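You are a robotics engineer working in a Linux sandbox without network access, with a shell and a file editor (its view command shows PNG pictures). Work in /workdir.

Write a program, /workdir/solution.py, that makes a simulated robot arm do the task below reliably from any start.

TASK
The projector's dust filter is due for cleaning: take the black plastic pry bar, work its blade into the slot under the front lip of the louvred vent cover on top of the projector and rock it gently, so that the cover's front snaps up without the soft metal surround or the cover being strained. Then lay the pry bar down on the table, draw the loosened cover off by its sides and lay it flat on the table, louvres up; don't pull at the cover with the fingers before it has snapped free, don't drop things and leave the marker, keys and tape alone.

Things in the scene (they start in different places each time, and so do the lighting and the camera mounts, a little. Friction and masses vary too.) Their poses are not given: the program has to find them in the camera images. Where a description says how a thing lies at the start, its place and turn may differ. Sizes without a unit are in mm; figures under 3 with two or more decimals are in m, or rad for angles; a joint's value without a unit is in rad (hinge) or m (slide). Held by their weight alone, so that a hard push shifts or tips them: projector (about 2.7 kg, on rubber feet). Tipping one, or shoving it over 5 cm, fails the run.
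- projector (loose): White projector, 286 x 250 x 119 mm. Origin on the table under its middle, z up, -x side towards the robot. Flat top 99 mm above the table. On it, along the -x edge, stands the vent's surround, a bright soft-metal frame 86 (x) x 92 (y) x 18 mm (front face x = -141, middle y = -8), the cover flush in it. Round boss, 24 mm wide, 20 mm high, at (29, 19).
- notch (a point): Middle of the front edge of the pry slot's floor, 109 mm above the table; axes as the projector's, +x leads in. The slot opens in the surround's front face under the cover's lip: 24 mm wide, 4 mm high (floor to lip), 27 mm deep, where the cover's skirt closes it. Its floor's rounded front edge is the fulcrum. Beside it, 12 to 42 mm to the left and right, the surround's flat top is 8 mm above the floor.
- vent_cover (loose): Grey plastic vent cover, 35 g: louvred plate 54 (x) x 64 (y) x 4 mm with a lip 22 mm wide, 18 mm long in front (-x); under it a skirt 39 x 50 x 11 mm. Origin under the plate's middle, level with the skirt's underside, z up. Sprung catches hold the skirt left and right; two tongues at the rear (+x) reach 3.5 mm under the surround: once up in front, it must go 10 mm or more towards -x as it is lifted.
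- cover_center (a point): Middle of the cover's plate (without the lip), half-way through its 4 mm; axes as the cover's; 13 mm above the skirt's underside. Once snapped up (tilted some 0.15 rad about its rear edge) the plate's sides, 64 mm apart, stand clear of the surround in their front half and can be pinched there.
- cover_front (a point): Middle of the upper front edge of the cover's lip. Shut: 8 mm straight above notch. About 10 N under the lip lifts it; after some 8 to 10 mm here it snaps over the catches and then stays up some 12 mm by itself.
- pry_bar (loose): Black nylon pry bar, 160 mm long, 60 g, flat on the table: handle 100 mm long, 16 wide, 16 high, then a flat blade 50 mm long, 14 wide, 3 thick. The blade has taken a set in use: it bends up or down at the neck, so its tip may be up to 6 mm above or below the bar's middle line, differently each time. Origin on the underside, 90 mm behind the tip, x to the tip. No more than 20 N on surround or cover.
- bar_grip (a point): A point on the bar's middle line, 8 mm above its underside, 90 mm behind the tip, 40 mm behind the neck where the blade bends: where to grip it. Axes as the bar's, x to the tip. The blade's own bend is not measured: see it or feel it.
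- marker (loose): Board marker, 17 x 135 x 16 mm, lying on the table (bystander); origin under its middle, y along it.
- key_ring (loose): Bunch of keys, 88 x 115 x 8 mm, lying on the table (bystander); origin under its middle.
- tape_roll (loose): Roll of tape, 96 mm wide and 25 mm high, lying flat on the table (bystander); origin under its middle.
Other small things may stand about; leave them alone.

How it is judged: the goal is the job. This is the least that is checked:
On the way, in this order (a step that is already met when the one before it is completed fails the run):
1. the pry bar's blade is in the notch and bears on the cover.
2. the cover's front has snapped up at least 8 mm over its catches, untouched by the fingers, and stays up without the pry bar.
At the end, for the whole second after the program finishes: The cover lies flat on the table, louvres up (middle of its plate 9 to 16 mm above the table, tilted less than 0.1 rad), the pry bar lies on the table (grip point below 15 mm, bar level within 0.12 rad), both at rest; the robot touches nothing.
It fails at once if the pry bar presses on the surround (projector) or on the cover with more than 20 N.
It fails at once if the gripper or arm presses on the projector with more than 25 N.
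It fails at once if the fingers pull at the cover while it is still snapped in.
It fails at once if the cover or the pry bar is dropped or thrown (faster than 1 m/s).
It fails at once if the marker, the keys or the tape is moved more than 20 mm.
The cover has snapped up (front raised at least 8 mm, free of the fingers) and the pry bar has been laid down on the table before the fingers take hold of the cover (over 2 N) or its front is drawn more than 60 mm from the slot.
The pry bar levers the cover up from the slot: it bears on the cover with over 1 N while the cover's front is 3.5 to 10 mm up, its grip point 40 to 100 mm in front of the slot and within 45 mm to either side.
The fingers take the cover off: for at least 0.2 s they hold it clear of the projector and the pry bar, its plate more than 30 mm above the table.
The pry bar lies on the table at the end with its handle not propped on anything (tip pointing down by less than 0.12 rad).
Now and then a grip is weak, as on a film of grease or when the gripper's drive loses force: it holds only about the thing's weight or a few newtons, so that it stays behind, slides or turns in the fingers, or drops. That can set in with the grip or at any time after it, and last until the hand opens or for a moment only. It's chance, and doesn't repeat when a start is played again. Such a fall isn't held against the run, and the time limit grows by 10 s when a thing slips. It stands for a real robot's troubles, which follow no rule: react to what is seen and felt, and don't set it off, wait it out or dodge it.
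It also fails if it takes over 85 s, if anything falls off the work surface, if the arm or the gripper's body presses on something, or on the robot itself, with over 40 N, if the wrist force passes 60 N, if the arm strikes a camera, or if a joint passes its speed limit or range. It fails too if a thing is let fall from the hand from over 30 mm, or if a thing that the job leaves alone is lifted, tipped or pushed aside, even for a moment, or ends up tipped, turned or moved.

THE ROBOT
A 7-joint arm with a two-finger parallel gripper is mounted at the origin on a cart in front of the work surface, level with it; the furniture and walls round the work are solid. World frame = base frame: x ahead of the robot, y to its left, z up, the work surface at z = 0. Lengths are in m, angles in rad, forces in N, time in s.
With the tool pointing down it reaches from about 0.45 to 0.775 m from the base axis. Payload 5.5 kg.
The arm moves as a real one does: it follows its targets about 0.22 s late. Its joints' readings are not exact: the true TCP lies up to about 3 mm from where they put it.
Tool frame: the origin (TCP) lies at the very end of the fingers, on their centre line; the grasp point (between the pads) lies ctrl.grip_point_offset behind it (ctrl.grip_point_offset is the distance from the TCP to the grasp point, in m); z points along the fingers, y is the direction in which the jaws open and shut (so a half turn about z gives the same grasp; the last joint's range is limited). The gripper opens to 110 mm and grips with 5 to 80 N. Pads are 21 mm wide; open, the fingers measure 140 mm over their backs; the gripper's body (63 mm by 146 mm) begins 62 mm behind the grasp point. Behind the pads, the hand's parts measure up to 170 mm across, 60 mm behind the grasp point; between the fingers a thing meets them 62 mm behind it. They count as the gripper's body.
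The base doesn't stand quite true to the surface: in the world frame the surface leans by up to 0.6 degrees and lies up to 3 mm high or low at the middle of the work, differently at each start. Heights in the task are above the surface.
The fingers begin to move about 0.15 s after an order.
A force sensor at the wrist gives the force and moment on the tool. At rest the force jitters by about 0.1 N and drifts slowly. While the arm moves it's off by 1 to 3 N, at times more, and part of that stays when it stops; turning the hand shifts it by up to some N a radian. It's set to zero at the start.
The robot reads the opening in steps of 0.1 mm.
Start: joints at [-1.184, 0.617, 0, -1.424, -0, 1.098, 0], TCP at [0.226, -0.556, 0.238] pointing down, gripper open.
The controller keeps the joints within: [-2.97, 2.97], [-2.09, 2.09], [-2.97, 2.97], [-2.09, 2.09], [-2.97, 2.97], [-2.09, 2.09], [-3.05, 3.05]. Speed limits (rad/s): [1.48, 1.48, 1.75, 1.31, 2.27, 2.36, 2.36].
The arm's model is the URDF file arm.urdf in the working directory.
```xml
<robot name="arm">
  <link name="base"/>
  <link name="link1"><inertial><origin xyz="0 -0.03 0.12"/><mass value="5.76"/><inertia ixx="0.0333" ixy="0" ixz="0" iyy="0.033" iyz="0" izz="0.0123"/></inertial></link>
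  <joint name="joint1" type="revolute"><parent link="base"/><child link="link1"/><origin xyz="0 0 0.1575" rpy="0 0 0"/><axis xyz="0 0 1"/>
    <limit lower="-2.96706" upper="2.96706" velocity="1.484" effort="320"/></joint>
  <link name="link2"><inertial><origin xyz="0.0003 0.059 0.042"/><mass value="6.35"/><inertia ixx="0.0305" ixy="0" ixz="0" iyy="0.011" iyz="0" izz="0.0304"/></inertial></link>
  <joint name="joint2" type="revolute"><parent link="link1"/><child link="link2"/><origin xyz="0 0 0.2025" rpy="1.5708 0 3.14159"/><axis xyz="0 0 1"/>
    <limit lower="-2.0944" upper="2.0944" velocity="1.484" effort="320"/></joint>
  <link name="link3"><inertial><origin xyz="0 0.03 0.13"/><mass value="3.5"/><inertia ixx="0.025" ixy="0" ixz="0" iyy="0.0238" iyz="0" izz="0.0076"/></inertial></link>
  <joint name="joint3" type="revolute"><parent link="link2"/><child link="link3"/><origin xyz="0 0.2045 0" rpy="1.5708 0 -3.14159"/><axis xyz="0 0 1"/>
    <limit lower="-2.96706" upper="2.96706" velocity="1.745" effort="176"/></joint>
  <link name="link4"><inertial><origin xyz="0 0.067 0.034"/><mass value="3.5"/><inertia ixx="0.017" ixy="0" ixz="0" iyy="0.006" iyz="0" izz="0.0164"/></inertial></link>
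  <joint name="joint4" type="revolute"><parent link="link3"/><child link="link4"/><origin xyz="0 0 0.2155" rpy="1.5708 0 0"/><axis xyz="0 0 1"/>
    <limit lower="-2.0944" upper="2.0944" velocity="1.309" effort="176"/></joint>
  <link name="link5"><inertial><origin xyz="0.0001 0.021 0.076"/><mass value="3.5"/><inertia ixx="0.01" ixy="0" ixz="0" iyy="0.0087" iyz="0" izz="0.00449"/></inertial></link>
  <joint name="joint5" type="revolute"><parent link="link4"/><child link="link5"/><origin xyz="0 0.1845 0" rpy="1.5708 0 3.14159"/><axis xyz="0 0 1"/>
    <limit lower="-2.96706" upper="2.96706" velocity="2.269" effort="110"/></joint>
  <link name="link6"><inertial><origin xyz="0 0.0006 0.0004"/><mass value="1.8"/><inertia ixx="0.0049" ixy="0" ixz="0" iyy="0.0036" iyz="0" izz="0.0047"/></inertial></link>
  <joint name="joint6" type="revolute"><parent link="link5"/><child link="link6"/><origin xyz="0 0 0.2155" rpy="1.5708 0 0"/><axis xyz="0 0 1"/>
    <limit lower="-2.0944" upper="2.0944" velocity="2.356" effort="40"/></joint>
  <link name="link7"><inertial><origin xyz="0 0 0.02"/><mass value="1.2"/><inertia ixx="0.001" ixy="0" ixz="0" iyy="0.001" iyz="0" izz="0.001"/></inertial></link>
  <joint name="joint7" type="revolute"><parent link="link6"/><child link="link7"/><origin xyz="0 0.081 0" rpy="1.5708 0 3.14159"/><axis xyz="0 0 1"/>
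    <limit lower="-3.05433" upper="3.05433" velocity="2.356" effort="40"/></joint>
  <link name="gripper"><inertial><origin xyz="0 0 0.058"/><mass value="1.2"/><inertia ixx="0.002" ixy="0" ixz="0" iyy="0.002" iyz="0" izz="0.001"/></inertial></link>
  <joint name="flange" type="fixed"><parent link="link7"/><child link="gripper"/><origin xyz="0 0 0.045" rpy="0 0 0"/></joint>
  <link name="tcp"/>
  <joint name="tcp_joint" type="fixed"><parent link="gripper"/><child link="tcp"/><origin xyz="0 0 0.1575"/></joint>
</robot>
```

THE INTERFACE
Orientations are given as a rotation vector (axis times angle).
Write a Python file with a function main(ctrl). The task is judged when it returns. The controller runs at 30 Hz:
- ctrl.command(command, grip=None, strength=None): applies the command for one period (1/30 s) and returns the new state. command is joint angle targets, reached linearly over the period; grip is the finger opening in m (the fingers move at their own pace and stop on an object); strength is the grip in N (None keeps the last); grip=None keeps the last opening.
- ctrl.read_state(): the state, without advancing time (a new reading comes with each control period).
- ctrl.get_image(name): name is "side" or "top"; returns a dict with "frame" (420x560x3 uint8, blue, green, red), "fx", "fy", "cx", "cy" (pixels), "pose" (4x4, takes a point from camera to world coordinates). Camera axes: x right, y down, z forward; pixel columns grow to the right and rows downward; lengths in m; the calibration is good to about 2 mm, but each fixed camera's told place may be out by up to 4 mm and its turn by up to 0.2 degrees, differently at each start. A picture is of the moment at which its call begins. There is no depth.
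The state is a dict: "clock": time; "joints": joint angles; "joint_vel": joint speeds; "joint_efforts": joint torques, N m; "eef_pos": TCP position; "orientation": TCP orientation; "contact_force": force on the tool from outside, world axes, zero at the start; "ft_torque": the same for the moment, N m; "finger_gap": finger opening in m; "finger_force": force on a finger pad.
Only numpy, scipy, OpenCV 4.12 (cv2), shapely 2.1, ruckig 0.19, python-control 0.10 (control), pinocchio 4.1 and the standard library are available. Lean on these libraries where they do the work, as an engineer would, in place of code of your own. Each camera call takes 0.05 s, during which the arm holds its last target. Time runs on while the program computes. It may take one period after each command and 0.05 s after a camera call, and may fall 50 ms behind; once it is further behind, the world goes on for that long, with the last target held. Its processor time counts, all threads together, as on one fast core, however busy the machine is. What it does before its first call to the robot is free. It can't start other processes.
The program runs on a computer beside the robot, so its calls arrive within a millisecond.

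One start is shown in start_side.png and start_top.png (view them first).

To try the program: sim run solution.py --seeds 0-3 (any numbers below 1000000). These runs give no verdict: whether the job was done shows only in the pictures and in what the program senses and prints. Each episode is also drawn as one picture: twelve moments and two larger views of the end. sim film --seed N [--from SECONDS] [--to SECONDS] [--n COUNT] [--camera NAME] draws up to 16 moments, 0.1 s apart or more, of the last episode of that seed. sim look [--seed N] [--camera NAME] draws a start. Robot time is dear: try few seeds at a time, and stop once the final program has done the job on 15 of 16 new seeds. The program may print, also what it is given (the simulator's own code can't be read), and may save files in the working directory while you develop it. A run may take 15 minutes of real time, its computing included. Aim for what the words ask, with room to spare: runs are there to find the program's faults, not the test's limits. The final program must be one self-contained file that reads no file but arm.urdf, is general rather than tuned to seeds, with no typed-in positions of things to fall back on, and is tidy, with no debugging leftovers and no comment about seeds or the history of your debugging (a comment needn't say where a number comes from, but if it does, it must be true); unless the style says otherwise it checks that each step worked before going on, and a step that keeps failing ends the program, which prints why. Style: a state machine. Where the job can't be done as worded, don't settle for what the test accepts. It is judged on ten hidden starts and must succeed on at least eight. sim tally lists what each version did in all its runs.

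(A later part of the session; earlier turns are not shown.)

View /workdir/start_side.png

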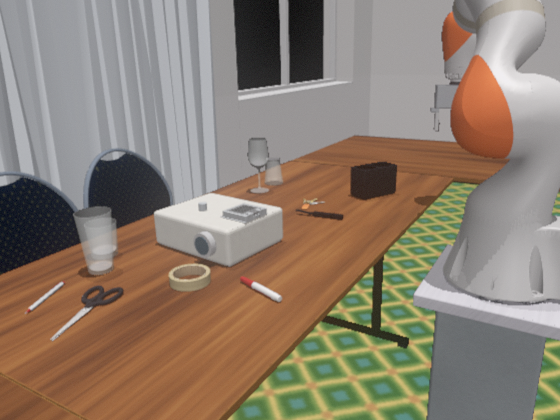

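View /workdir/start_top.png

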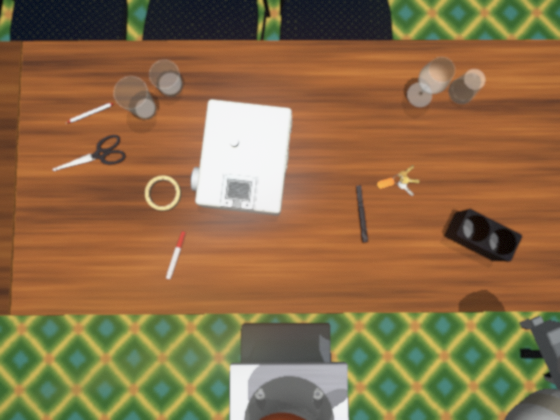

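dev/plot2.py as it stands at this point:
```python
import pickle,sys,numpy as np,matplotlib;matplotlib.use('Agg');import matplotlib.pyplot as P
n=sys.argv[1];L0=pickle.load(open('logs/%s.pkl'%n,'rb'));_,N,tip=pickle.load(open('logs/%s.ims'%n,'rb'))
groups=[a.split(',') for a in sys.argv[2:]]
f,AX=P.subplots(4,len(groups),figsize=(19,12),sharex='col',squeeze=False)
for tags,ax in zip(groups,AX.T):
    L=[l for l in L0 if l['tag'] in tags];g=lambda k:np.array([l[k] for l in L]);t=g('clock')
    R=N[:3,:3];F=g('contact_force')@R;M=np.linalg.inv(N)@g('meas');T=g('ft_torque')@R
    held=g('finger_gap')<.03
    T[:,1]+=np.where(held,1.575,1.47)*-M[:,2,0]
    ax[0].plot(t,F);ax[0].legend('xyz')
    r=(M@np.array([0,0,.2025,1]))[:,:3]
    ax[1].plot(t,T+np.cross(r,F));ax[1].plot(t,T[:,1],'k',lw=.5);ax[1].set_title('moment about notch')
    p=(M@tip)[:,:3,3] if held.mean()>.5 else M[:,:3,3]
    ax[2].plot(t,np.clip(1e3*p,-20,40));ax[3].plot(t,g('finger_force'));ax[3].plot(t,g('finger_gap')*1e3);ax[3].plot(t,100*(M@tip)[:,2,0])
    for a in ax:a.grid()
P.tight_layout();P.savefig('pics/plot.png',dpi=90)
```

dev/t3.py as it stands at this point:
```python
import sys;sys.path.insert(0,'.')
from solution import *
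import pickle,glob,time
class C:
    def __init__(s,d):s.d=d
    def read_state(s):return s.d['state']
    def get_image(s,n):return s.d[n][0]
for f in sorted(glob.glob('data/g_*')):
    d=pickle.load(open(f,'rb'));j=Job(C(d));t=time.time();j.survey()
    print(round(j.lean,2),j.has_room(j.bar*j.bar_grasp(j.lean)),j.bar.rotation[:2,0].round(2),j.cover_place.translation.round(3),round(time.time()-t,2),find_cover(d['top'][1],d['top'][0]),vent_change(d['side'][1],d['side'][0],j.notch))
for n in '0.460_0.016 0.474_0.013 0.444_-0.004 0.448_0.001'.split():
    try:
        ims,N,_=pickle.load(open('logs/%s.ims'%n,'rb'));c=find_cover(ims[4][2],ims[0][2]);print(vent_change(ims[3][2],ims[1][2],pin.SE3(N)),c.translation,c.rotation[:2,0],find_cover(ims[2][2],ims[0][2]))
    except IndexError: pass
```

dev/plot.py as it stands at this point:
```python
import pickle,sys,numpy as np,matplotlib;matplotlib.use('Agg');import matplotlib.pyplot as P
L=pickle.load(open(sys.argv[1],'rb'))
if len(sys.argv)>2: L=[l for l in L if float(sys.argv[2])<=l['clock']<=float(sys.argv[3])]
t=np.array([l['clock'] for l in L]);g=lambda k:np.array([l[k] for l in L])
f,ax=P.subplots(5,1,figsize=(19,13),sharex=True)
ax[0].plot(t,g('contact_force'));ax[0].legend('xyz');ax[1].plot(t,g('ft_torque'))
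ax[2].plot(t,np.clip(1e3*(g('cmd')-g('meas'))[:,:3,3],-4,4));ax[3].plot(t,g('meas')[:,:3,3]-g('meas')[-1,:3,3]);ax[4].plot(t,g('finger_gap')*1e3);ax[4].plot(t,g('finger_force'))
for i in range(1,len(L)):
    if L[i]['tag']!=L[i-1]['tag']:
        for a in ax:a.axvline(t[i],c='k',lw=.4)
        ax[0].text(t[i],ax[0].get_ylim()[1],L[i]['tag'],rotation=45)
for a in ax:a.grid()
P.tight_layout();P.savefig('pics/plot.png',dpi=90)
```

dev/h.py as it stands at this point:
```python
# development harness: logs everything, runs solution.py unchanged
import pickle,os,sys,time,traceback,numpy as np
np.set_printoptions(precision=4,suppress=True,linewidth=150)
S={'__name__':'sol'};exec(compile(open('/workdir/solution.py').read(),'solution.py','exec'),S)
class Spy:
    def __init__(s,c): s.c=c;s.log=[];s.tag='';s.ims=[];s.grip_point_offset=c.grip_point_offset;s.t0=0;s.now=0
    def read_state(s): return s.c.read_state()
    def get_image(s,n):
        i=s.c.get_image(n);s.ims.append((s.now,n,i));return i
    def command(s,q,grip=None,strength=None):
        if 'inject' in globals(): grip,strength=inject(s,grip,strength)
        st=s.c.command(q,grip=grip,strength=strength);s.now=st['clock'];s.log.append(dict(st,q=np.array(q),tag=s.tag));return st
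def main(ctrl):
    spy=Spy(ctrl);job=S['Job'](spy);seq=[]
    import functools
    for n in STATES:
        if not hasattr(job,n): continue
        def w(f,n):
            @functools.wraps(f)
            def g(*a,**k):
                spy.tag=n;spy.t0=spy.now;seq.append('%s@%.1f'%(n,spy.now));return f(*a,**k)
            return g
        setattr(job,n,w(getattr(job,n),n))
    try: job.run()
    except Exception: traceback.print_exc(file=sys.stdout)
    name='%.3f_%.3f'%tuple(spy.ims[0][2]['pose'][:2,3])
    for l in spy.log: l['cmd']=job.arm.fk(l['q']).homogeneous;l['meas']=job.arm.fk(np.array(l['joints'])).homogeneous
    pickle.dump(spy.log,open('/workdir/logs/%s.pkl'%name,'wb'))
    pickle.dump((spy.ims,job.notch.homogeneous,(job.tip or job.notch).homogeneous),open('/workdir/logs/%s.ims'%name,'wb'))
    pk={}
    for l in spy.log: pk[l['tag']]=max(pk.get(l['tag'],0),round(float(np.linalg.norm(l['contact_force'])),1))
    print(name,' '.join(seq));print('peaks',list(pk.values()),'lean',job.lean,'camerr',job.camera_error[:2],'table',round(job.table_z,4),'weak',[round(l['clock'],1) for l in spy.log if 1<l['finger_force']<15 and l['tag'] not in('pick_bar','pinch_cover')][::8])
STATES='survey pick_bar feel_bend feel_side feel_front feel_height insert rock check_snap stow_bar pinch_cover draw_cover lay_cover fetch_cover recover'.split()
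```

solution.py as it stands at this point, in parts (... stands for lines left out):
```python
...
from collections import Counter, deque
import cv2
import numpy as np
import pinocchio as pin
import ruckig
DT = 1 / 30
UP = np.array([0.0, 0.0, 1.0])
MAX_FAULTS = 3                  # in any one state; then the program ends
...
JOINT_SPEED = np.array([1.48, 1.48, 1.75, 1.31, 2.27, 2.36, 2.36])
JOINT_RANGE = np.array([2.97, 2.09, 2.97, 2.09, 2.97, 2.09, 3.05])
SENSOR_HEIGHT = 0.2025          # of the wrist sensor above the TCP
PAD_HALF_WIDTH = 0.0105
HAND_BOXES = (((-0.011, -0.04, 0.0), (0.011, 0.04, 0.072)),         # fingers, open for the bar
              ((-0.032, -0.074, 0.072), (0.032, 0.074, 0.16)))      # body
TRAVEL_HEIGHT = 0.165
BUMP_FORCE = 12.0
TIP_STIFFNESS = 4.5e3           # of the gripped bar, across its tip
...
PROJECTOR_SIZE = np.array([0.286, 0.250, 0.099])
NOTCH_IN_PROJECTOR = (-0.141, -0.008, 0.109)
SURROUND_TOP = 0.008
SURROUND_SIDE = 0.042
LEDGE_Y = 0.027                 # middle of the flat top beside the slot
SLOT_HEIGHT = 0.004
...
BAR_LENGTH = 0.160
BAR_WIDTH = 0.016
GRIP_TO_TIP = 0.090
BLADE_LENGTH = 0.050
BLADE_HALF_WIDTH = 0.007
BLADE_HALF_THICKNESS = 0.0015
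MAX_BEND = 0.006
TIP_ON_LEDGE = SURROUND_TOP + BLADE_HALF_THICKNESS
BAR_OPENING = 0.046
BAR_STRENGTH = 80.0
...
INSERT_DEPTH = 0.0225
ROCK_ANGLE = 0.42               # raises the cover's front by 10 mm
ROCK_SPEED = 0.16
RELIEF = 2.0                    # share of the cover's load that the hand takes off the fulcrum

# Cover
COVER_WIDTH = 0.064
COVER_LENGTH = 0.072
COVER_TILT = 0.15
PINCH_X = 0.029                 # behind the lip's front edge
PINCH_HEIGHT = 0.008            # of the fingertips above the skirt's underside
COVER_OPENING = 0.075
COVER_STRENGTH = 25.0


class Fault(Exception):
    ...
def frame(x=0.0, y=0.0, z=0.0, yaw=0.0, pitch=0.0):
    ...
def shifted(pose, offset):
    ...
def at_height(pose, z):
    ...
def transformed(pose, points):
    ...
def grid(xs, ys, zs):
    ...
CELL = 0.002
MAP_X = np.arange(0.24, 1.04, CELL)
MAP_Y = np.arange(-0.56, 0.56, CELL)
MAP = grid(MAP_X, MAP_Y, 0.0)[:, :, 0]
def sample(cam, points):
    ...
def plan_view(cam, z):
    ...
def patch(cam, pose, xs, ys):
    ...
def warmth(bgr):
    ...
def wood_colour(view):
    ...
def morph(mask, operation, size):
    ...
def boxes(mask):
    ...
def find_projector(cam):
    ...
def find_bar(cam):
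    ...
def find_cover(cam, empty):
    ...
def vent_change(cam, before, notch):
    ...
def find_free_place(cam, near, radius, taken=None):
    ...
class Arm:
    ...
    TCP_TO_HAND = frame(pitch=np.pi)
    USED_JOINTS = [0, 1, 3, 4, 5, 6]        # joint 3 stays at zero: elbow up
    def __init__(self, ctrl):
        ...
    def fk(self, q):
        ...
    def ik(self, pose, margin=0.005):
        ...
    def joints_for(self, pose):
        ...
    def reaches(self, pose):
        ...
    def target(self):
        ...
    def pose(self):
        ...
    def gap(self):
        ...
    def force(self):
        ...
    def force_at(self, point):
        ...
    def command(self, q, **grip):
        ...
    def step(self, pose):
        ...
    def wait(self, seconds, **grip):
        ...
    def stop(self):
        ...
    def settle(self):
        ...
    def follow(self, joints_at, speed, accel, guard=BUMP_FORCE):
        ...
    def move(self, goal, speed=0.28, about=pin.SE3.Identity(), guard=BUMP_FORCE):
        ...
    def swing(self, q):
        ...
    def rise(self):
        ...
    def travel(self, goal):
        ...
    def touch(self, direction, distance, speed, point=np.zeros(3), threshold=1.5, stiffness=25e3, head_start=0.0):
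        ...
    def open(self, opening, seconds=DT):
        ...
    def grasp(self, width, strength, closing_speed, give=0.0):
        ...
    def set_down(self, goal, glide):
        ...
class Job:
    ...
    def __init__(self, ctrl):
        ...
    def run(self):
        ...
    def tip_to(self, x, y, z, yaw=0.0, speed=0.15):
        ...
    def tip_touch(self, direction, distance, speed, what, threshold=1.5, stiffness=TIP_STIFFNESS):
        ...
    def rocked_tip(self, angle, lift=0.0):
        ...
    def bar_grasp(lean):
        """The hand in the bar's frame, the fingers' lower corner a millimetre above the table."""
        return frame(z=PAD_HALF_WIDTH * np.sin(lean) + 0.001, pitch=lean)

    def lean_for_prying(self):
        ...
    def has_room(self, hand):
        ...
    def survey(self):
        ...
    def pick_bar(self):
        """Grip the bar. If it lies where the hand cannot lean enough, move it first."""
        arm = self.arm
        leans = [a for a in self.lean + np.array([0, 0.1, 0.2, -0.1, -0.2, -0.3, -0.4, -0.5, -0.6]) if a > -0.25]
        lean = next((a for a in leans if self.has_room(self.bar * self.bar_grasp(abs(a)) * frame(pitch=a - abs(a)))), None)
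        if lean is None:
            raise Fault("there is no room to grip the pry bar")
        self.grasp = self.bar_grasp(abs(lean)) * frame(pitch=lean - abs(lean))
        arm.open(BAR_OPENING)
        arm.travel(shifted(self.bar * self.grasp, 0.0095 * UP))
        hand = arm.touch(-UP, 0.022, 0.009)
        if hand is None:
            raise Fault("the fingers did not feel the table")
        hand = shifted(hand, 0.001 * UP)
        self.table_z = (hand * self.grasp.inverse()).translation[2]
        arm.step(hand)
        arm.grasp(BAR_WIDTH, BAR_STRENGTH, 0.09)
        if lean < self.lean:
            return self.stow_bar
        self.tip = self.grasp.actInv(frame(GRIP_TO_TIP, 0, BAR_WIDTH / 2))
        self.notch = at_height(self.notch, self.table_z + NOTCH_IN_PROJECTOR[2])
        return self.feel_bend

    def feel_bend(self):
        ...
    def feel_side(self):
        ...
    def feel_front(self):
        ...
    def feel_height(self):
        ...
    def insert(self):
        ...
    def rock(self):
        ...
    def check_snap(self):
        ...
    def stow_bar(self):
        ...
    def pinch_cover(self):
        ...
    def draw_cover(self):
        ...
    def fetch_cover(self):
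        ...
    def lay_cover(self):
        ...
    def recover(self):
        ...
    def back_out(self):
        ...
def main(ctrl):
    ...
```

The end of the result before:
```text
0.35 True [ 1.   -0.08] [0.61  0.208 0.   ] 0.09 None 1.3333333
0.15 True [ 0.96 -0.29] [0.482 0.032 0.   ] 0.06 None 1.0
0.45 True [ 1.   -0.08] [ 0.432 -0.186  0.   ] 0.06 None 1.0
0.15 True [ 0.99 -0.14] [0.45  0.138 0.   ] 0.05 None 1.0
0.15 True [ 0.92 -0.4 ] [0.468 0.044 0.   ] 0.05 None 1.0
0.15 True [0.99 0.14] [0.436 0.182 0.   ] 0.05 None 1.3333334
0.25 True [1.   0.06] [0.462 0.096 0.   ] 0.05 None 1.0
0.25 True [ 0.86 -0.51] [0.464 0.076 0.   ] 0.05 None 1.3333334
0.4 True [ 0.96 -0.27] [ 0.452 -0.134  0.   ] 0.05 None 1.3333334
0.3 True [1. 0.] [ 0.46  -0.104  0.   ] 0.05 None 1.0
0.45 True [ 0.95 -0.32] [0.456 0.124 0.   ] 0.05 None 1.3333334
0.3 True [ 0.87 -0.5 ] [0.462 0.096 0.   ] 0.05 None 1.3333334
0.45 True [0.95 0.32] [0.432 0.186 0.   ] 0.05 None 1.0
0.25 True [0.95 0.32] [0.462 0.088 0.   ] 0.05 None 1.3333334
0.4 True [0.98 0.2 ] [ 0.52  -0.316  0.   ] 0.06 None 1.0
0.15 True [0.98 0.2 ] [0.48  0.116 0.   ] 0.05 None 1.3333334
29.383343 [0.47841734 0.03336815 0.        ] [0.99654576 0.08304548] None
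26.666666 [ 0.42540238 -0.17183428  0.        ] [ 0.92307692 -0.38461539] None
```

```bash
cd /workdir; sim run dev/h.py --seeds 2-5
```

```text
seed 2: ran (53.33 s)
  peaks (forces smoothed over 0.04 s; joint_speed as a share of its limit): {'wrist_N': 11.13, 'joint_speed': 0.7}
  printed:
    Done: the cover and the pry bar lie on the table.
    0.444_-0.004 survey@0.0 pick_bar@0.0 feel_bend@5.5 feel_side@10.4 feel_front@15.0 feel_height@17.6 insert@19.7 rock@23.2 check_snap@26.8 stow_bar@29.5 pinch_cover@36.5 draw_cover@41.2 lay_cover@43.7 survey@49.6
    peaks [13.8, 3.9, 3.8, 4.3, 2.8, 1.9, 2.5, 3.0, 11.6, 8.0, 4.8, 3.8, 5.0] lean 0.15 camerr [-0.0013 -0.0059] table -0.0034 weak []
seed 3: ran (52.65 s, 0.05 s of it while the program computed)
  peaks (forces smoothed over 0.04 s; joint_speed as a share of its limit): {'wrist_N': 11.22, 'joint_speed': 0.67}
  printed:
    Done: the cover and the pry bar lie on the table.
    0.448_0.001 survey@0.0 pick_bar@0.0 feel_bend@5.6 feel_side@10.0 feel_front@14.1 feel_height@16.8 insert@18.8 rock@22.3 check_snap@25.9 stow_bar@28.5 pinch_cover@35.6 draw_cover@40.7 lay_cover@43.2 survey@49.6
    peaks [11.2, 4.1, 4.0, 6.2, 1.8, 1.8, 4.7, 2.5, 12.4, 9.1, 1.9, 3.2, 4.2] lean 0.45000000000000007 camerr [-0.0036  0.001 ] table -0.0057 weak []
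seed 4: ran (53.93 s)
  peaks (forces smoothed over 0.04 s; joint_speed as a share of its limit): {'wrist_N': 11.1, 'joint_speed': 0.7}
  printed:
    Done: the cover and the pry bar lie on the table.
    0.472_0.013 survey@0.0 pick_bar@0.0 feel_bend@6.0 feel_side@10.6 feel_front@15.1 feel_height@17.8 insert@19.8 rock@23.3 check_snap@26.9 stow_bar@29.5 pinch_cover@36.2 draw_cover@41.5 lay_cover@44.0 survey@50.1
    peaks [12.7, 3.8, 4.1, 4.5, 2.4, 2.0, 3.2, 2.9, 9.9, 7.0, 2.0, 3.4, 4.1] lean 0.15 camerr [ 0.004  -0.0035] table 0.0015 weak []
seed 5: ran (54.0 s)
  peaks (forces smoothed over 0.04 s; joint_speed as a share of its limit): {'wrist_N': 19.32, 'joint_speed': 0.7}
  printed:
    Done: the cover and the pry bar lie on the table.
    0.438_-0.001 survey@0.0 pick_bar@0.0 feel_bend@5.9 feel_side@10.1 feel_front@14.5 feel_height@17.1 insert@19.1 rock@22.6 check_snap@26.2 stow_bar@28.9 pinch_cover@35.5 draw_cover@41.4 lay_cover@43.9 survey@50.5
    peaks [22.3, 4.5, 2.8, 3.6, 2.1, 1.9, 6.0, 2.5, 15.8, 9.0, 2.2, 3.1, 4.1] lean 0.15 camerr [ 0.0043 -0.0044] table -0.0004 weak []
seed 2 drawn, picture: /workdir/pics/film_28_2.png
seed 3 drawn, picture: /workdir/pics/film_28_3.png
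seed 4 drawn, picture: /workdir/pics/film_28_4.png
seed 5 drawn, picture: /workdir/pics/film_28_5.png
4 run
```

```bash
cd /workdir; cat > dev/plot3.py <<'E'
import pickle,sys,numpy as np,matplotlib;matplotlib.use('Agg');import matplotlib.pyplot as P
ns=sys.argv[1:];f,AX=P.subplots(len(ns),4,figsize=(20,3*len(ns)),squeeze=False)
for n,ax in zip(ns,AX):
    L0=pickle.load(open('logs/%s.pkl'%n,'rb'));_,N,tip=pickle.load(open('logs/%s.ims'%n,'rb'));R=N[:3,:3]
    for tags,a in ((['rock'],ax[0]),(['pinch_cover','draw_cover'],ax[2]),(['lay_cover'],ax[3])):
        L=[l for l in L0 if l['tag'] in tags][-150 if len(tags)>1 else 0:];g=lambda k:np.array([l[k] for l in L]);t=g('clock')
        F=g('contact_force')@R;M=np.linalg.inv(N)@g('meas');T=g('ft_torque')@R
        a.plot(t,F-F[:4].mean(0));a.grid()
        if tags==['rock']:
            T[:,1]-=1.575*M[:,2,0];m=(T+np.cross((M@np.array([0,0,.2025,1]))[:,:3],F))[:,1];m=np.convolve(m-m[:6].mean(),np.ones(5)/5,'same')
            p=(M@tip)@np.array([0,0,.0015,1]);ax[1].plot(t,m/.021,label='tip N');ax[1].plot(t,(p[:,2]-.004)*72/(.072-p[:,0]),label='front mm');ax[1].grid();ax[1].legend()
P.tight_layout();P.savefig('pics/plot.png',dpi=90)
E
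python3 dev/plot3.py 0.444_-0.004 0.448_0.001 0.472_0.013 0.438_-0.001
```

View /workdir/pics/plot.png

View /workdir/pics/film_28_3.png

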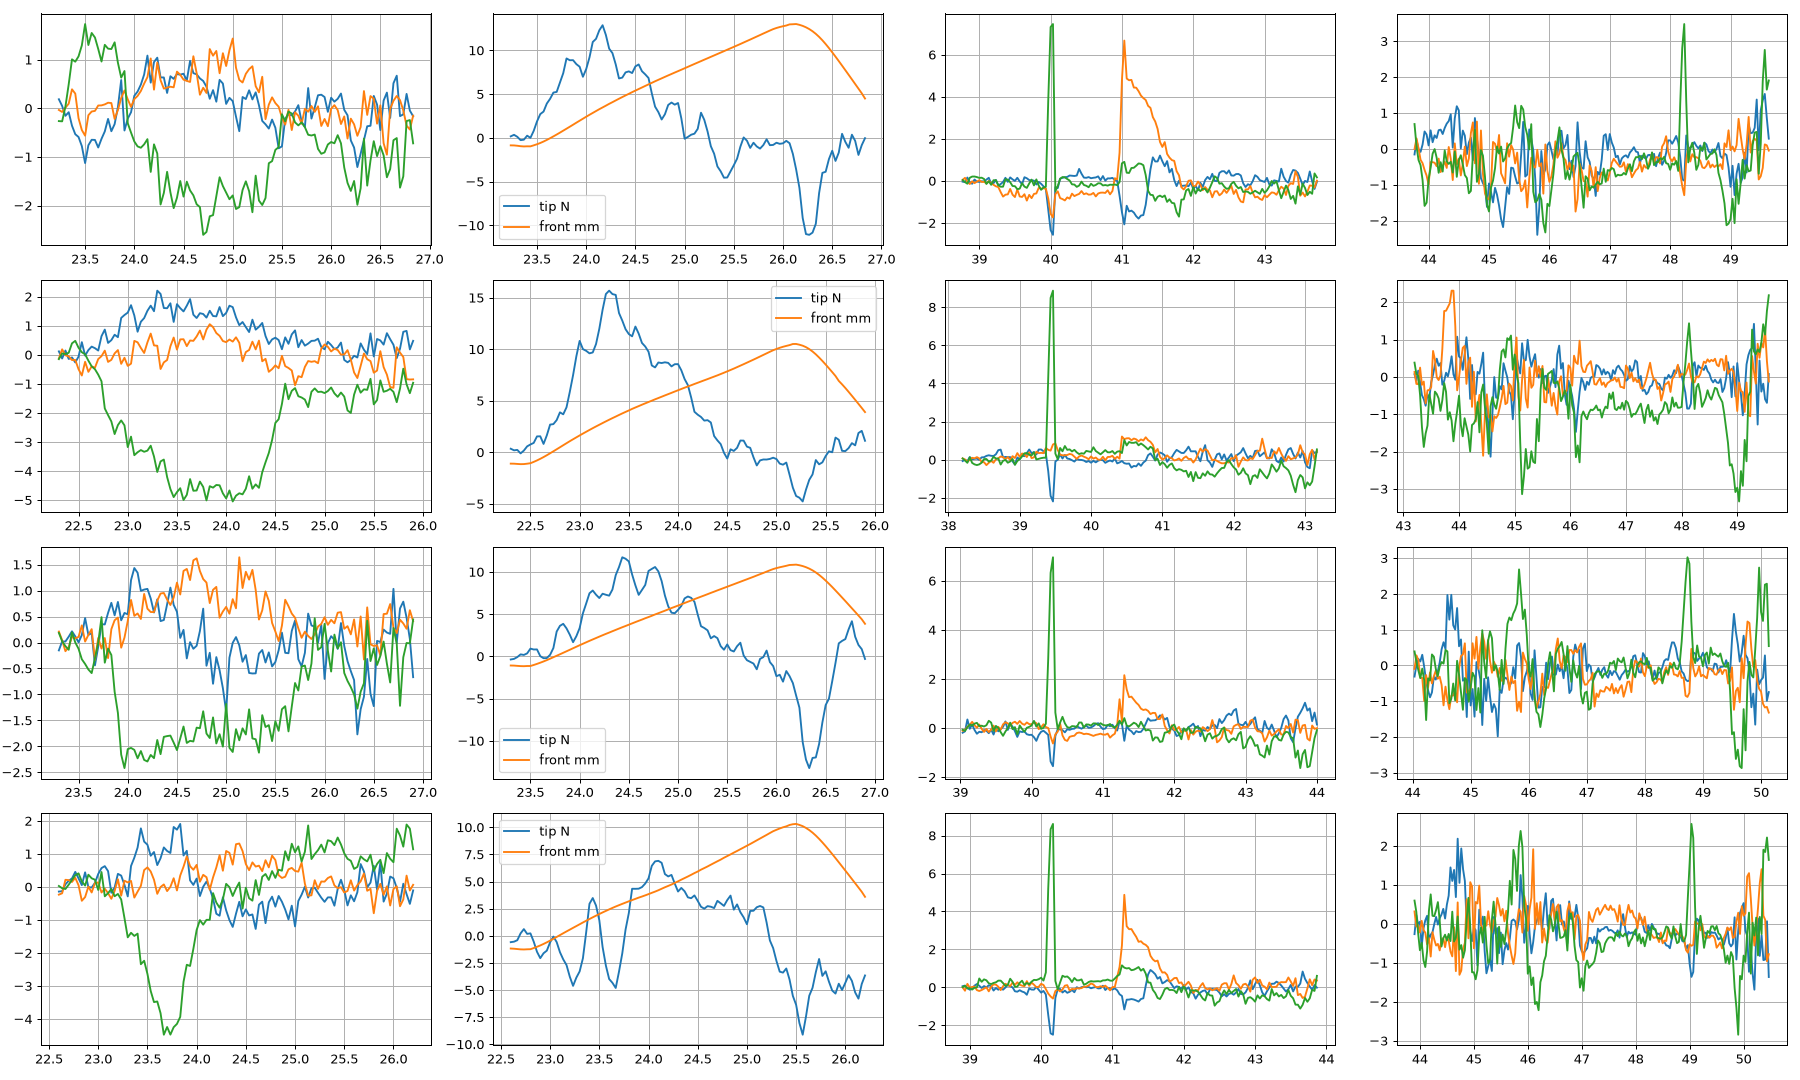

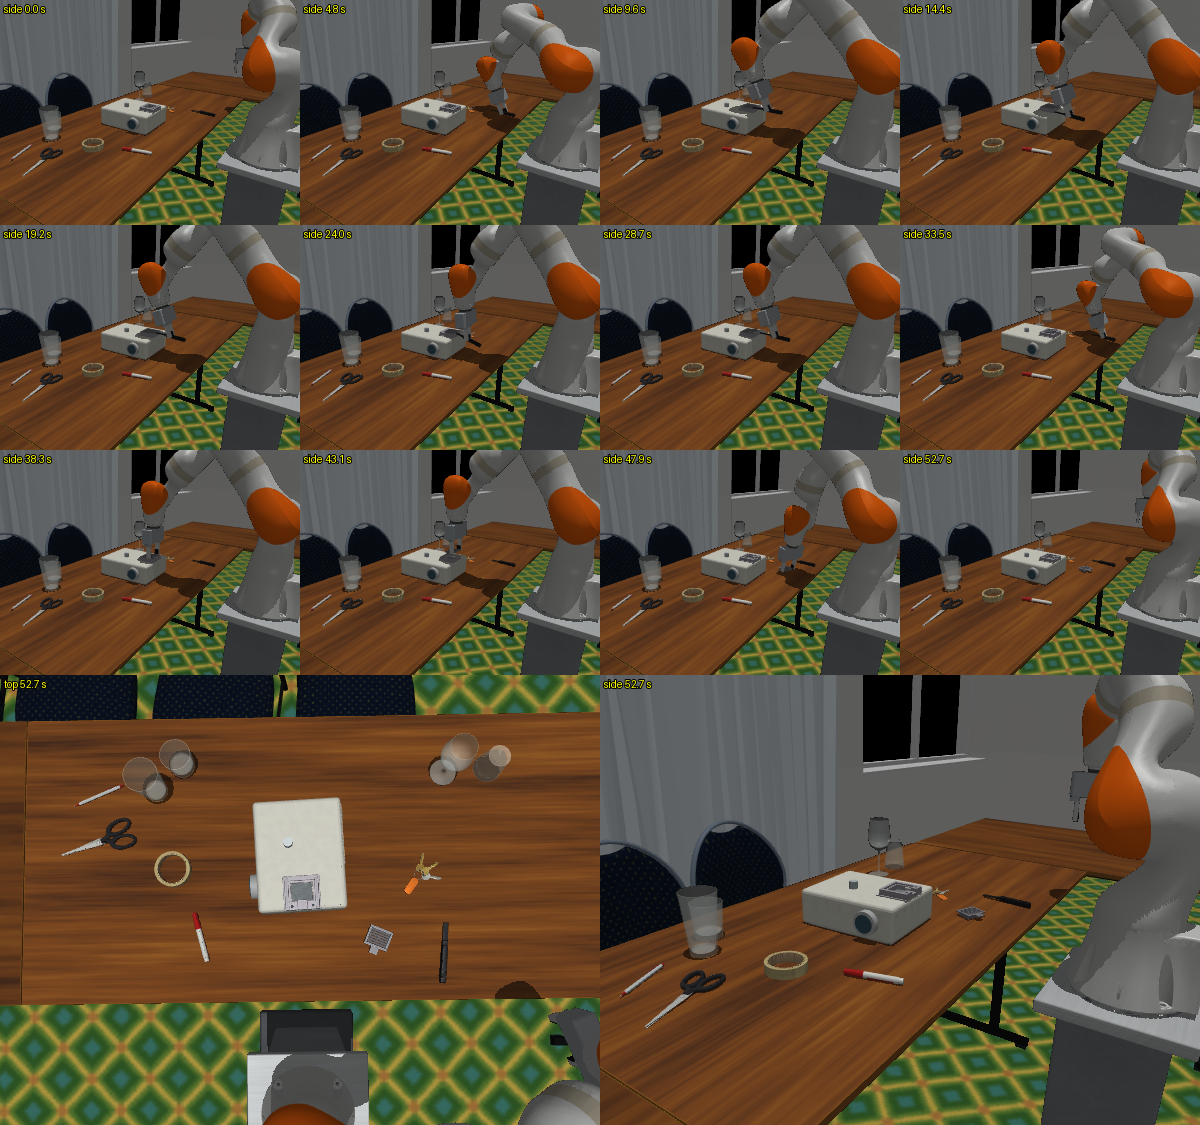

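```bash
cd /workdir; python3 - <<'E'
s=open('solution.py').read()
def rep(a,b):
    global s
    assert s.count(a)==1,a
    s=s.replace(a,b)
rep('''        leans = [a for a in self.lean + np.array([0, 0.1, 0.2, -0.1, -0.2, -0.3, -0.4, -0.5, -0.6]) if a > -0.25]
        lean = next((a for a in leans if self.has_room(self.bar * self.bar_grasp(abs(a)) * frame(pitch=a - abs(a)))), None)
        if lean is None:
            raise Fault("there is no room to grip the pry bar")
        self.grasp = self.bar_grasp(abs(lean)) * frame(pitch=lean - abs(lean))
''','''        leans = np.r_[self.lean, self.lean + 0.1, np.arange(self.lean - 0.05, -0.3, -0.05)]
        lean = next((a for a in leans if self.has_room(self.bar * self.bar_grasp(a))), None)
        if lean is None:
            raise Fault("there is no room to grip the pry bar")
        self.grasp = self.bar_grasp(lean)
''')
rep("frame(z=PAD_HALF_WIDTH * np.sin(lean) + 0.001","frame(z=PAD_HALF_WIDTH * abs(np.sin(lean)) + 0.001")
rep("COVER_LENGTH = 0.072\n","")
open('solution.py','w').write(s)
s=open('dev/h.py').read()
s=s.replace("s.now=st['clock'];","s.now=st['clock'];st=dict(st,finger_force=80.) if getattr(s,'spoof',0) else st;")
s+='''
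def scenario(tag,delay,dur,kind):
    st={'t':None,'over':False,'g':None,'f':None}
    def inject(s,grip,strength):
        if grip is not None: st['g']=grip
        if strength is not None: st['f']=strength
        if st['over']: return grip,strength
        if st['t'] is None:
            if not(s.tag==tag and s.now-s.t0>=delay): return grip,strength
            st['t']=s.now;st['w']=s.log[-1]['finger_gap'];print('INJECT',tag,kind,round(s.now,1))
        if s.now-st['t']>dur or st['g']>0.01:
            st['over']=True;s.spoof=0;return st['g'],st['f']
        s.spoof=kind!='drive'
        if kind=='drop': return st['w']+.002,strength
        if kind=='slick': return st['w']+(.00052 if st['w']<.03 else .0004),5
        return grip,5
    globals()['inject']=inject
'''
open('dev/h.py','w').write(s)
E
cat > dev/inj.sh <<'E'
#!/bin/bash
# name seed args
echo "exec(open('/workdir/dev/h.py').read());scenario($3)" > dev/i_$1.py; echo "== $1 $3"; sim run dev/i_$1.py --seeds $2 | grep -v '^1 run'
E
chmod +x dev/inj.sh
(dev/inj.sh A 6 "'feel_bend',1.5,.3,'drop'" >A.txt &
dev/inj.sh B 7 "'rock',.6,99,'grease'" >B.txt &
dev/inj.sh C 8 "'feel_front',.5,.3,'drop'" >C.txt &
dev/inj.sh D 9 "'lay_cover',.8,.3,'drop'" >D.txt & wait); cat A.txt B.txt C.txt D.txt
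```

```text
== A 'feel_bend',1.5,.3,'drop'
seed 6: ran (14.52 s, 0.05 s of it while the program computed)
  peaks (forces smoothed over 0.04 s; joint_speed as a share of its limit): {'wrist_N': 16.92, 'joint_speed': 0.7}
  printed:
    INJECT feel_bend drop 7.2
    feel_bend: the grip has gone weak
    recover: the thing slipped out of the fingers
    pick_bar: there is no room to grip the pry bar
    pick_bar: there is no room to grip the pry bar
    pick_bar: there is no room to grip the pry bar
    Giving up: pick_bar keeps failing.
    0.456_-0.010 survey@0.0 pick_bar@0.0 feel_bend@5.7 recover@7.6 recover@7.8 survey@8.5 pick_bar@10.6 recover@10.6 survey@11.4 pick_bar@11.9 recover@11.9 survey@12.8 pick_bar@13.1
    peaks [19.2, 3.6, 10.0, 4.5] lean 0.25 camerr [0. 0.] table 0.0023 weak []
seed 6 drawn, picture: /workdir/pics/film_32_6.png
== B 'rock',.6,99,'grease'
seed 7: ran (57.11 s, 0.07 s of it while the program computed)
  peaks (forces smoothed over 0.04 s; joint_speed as a share of its limit): {'wrist_N': 11.3, 'joint_speed': 0.7}
  printed:
    INJECT rock grease 23.5
    check_snap: the blade did not feel the slot's floor
    Done: the cover and the pry bar lie on the table.
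    0.457_0.011 survey@0.0 pick_bar@0.0 feel_bend@5.7 feel_side@10.5 feel_front@15.1 feel_height@17.5 insert@19.4 rock@22.9 check_snap@26.5 recover@28.2 stow_bar@29.2 survey@36.4 pinch_cover@38.8 draw_cover@44.6 lay_cover@47.1 survey@53.5
    peaks [14.4, 4.9, 3.1, 6.0, 2.3, 1.4, 2.6, 2.0, 1.2, 11.4, 6.2, 9.1, 3.7, 3.7] lean 0.25 camerr [-0.0014 -0.0049] table 0.0014 weak []
seed 7 drawn, picture: /workdir/pics/film_30_7.png
== C 'feel_front',.5,.3,'drop'
seed 8: stopped at 95.01 s: out of time (95.01 s)
  peaks (forces smoothed over 0.04 s; joint_speed as a share of its limit): {'wrist_N': 17.15, 'joint_speed': 0.7}
  printed:
    feel_bend: the grip has gone weak
    stow_bar: the thing slipped out of the fingers
    INJECT feel_front drop 26.2
    feel_front: the grip has gone weak
    recover: the thing slipped out of the fingers
seed 8 drawn, picture: /workdir/pics/film_29_8.png
== D 'lay_cover',.8,.3,'drop'
seed 9: ran (87.63 s, 0.12 s of it while the program computed)
  peaks (forces smoothed over 0.04 s; joint_speed as a share of its limit): {'wrist_N': 31.45, 'joint_speed': 0.69}
  printed:
    feel_bend: the grip has gone weak
    INJECT lay_cover drop 58.9
    lay_cover: the thing slipped out of the fingers
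    fetch_cover: the fingers closed to 59 mm on a thing 64 mm wide
    fetch_cover: the fingers closed to 59 mm on a thing 64 mm wide
    fetch_cover: the fingers closed to 59 mm on a thing 64 mm wide
    Giving up: fetch_cover keeps failing.
    0.443_0.010 survey@0.0 pick_bar@0.0 feel_bend@5.0 recover@6.6 stow_bar@6.8 survey@12.8 pick_bar@14.3 feel_bend@19.3 feel_side@23.9 feel_front@28.3 feel_height@30.6 insert@32.7 rock@36.1 check_snap@39.8 stow_bar@42.4 pinch_cover@49.4 draw_cover@55.5 lay_cover@58.0 recover@59.4 survey@60.1 fetch_cover@61.9 recover@67.8 survey@68.5 fetch_cover@71.2 recover@77.0 survey@77.8 fetch_cover@80.4
    peaks [12.2, 3.9, 10.8, 12.2, 5.4, 3.9, 4.5, 2.1, 1.9, 7.5, 3.0, 11.2, 5.7, 3.2, 35.8] lean 0.40000000000000013 camerr [-0.0056 -0.0057] table 0.0005 weak [6.6, 10.1, 10.3, 10.6, 10.9, 11.2, 11.4]
seed 9 drawn, picture: /workdir/pics/film_31_9.png
```

View /workdir/pics/film_32_6.png

View /workdir/pics/film_29_8.png

View /workdir/pics/film_31_9.png

```bash
cd /workdir; sim film --seed 8 --from 5 --to 14 --n 16 --camera side; python3 dev/plot.py logs/0.443_0.010.pkl 4 14
```

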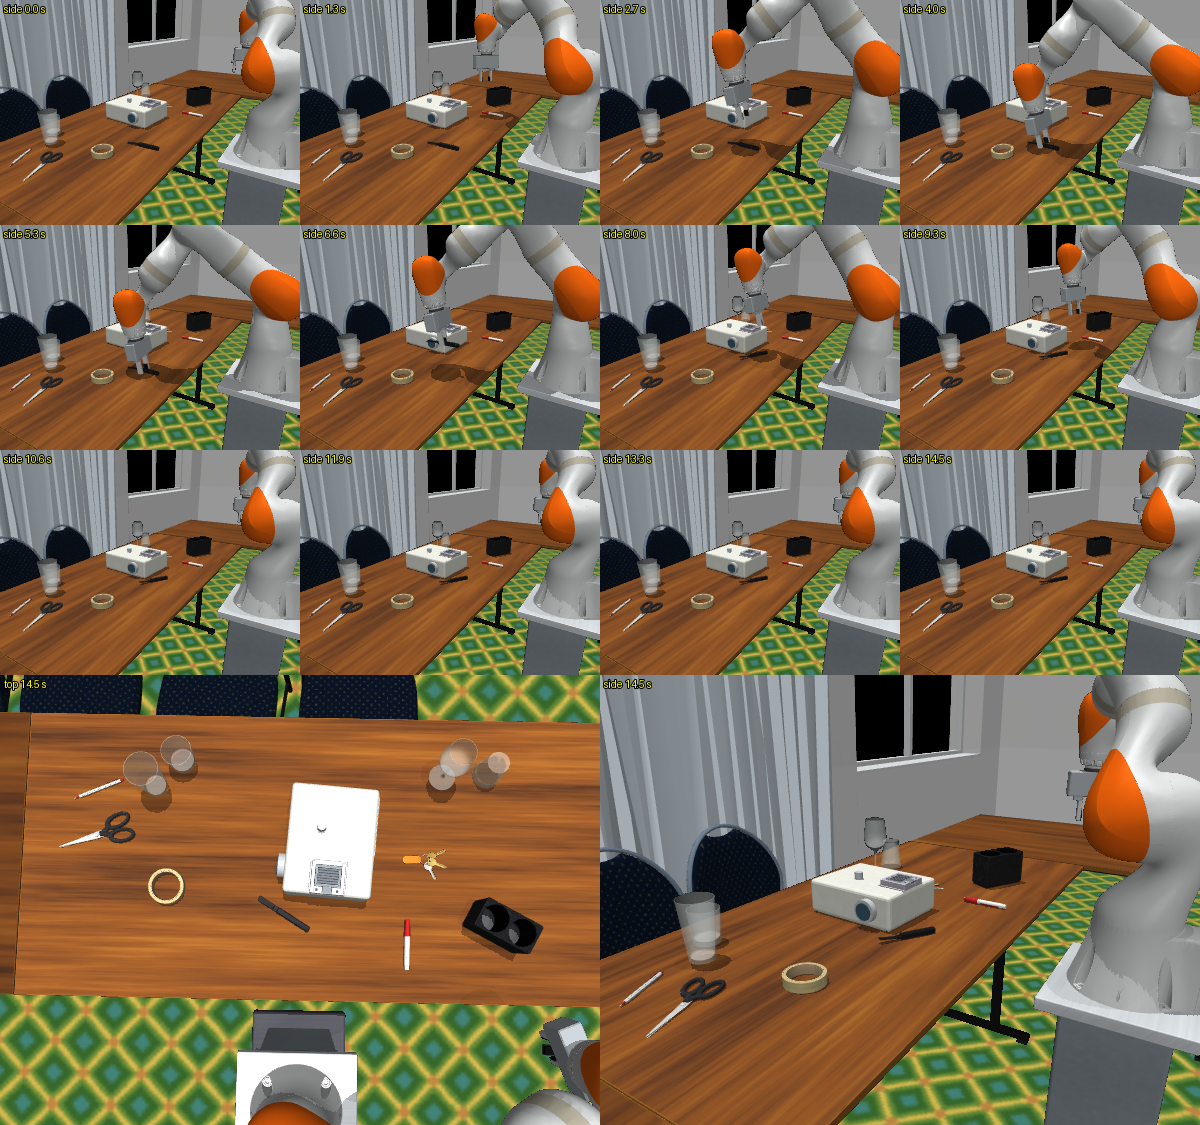

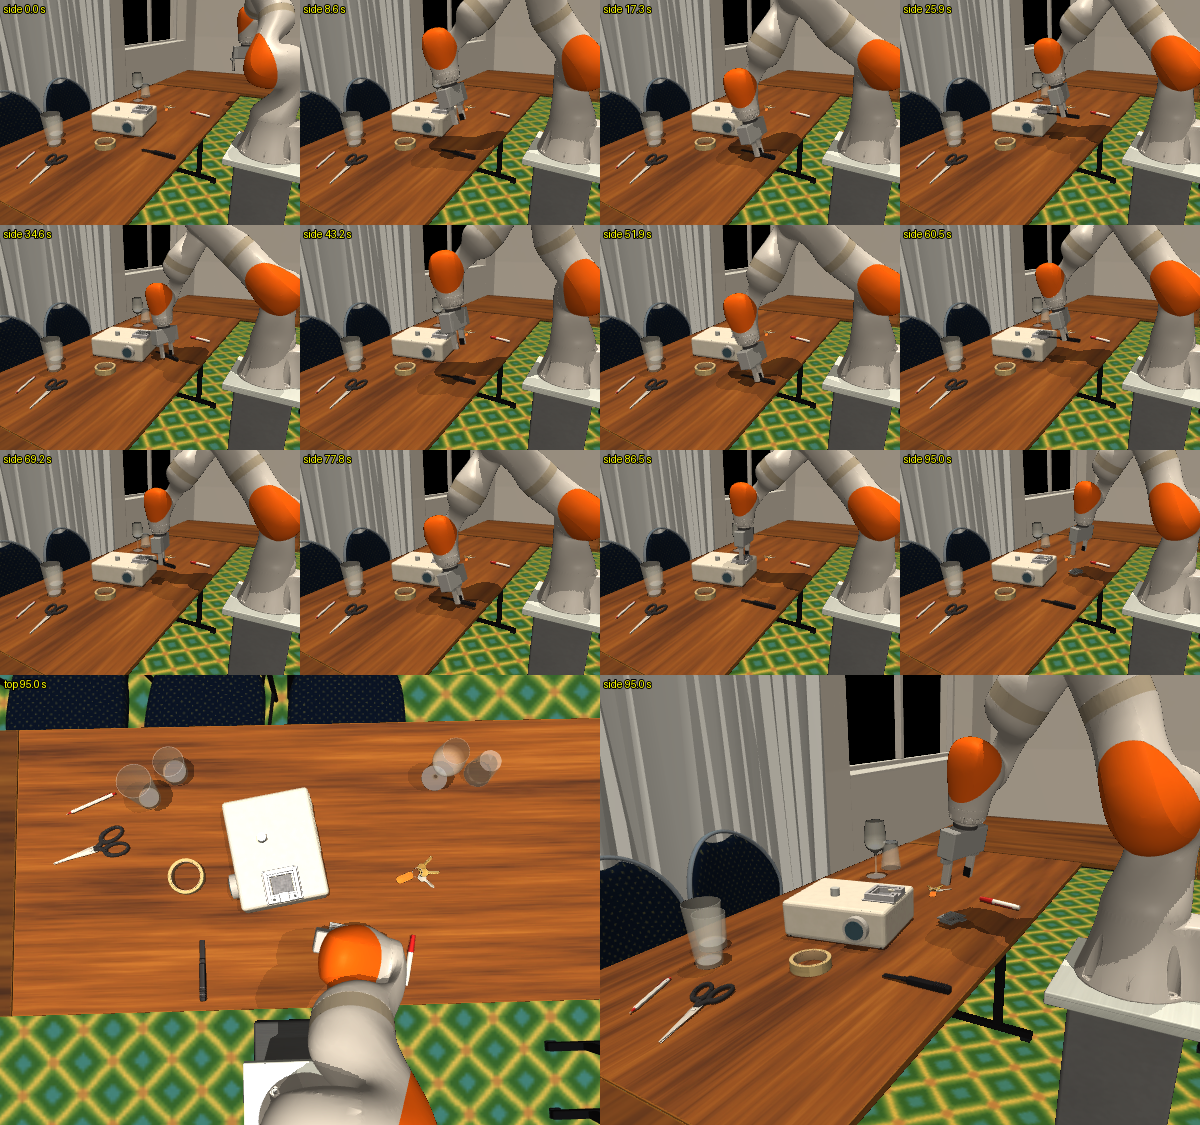

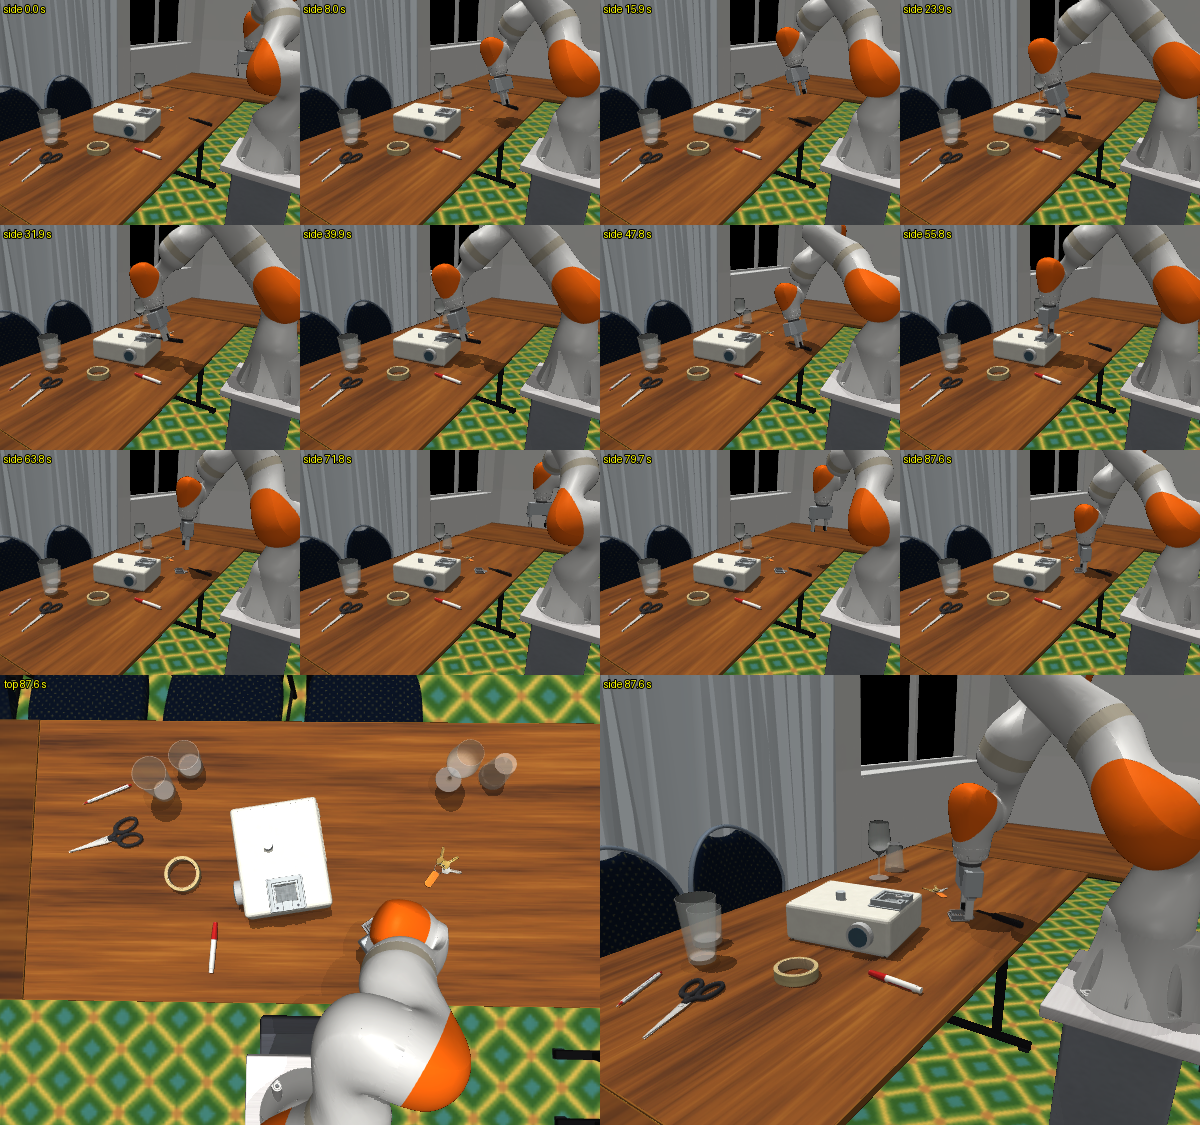

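```text
picture: /workdir/pics/part_2_8.png
```

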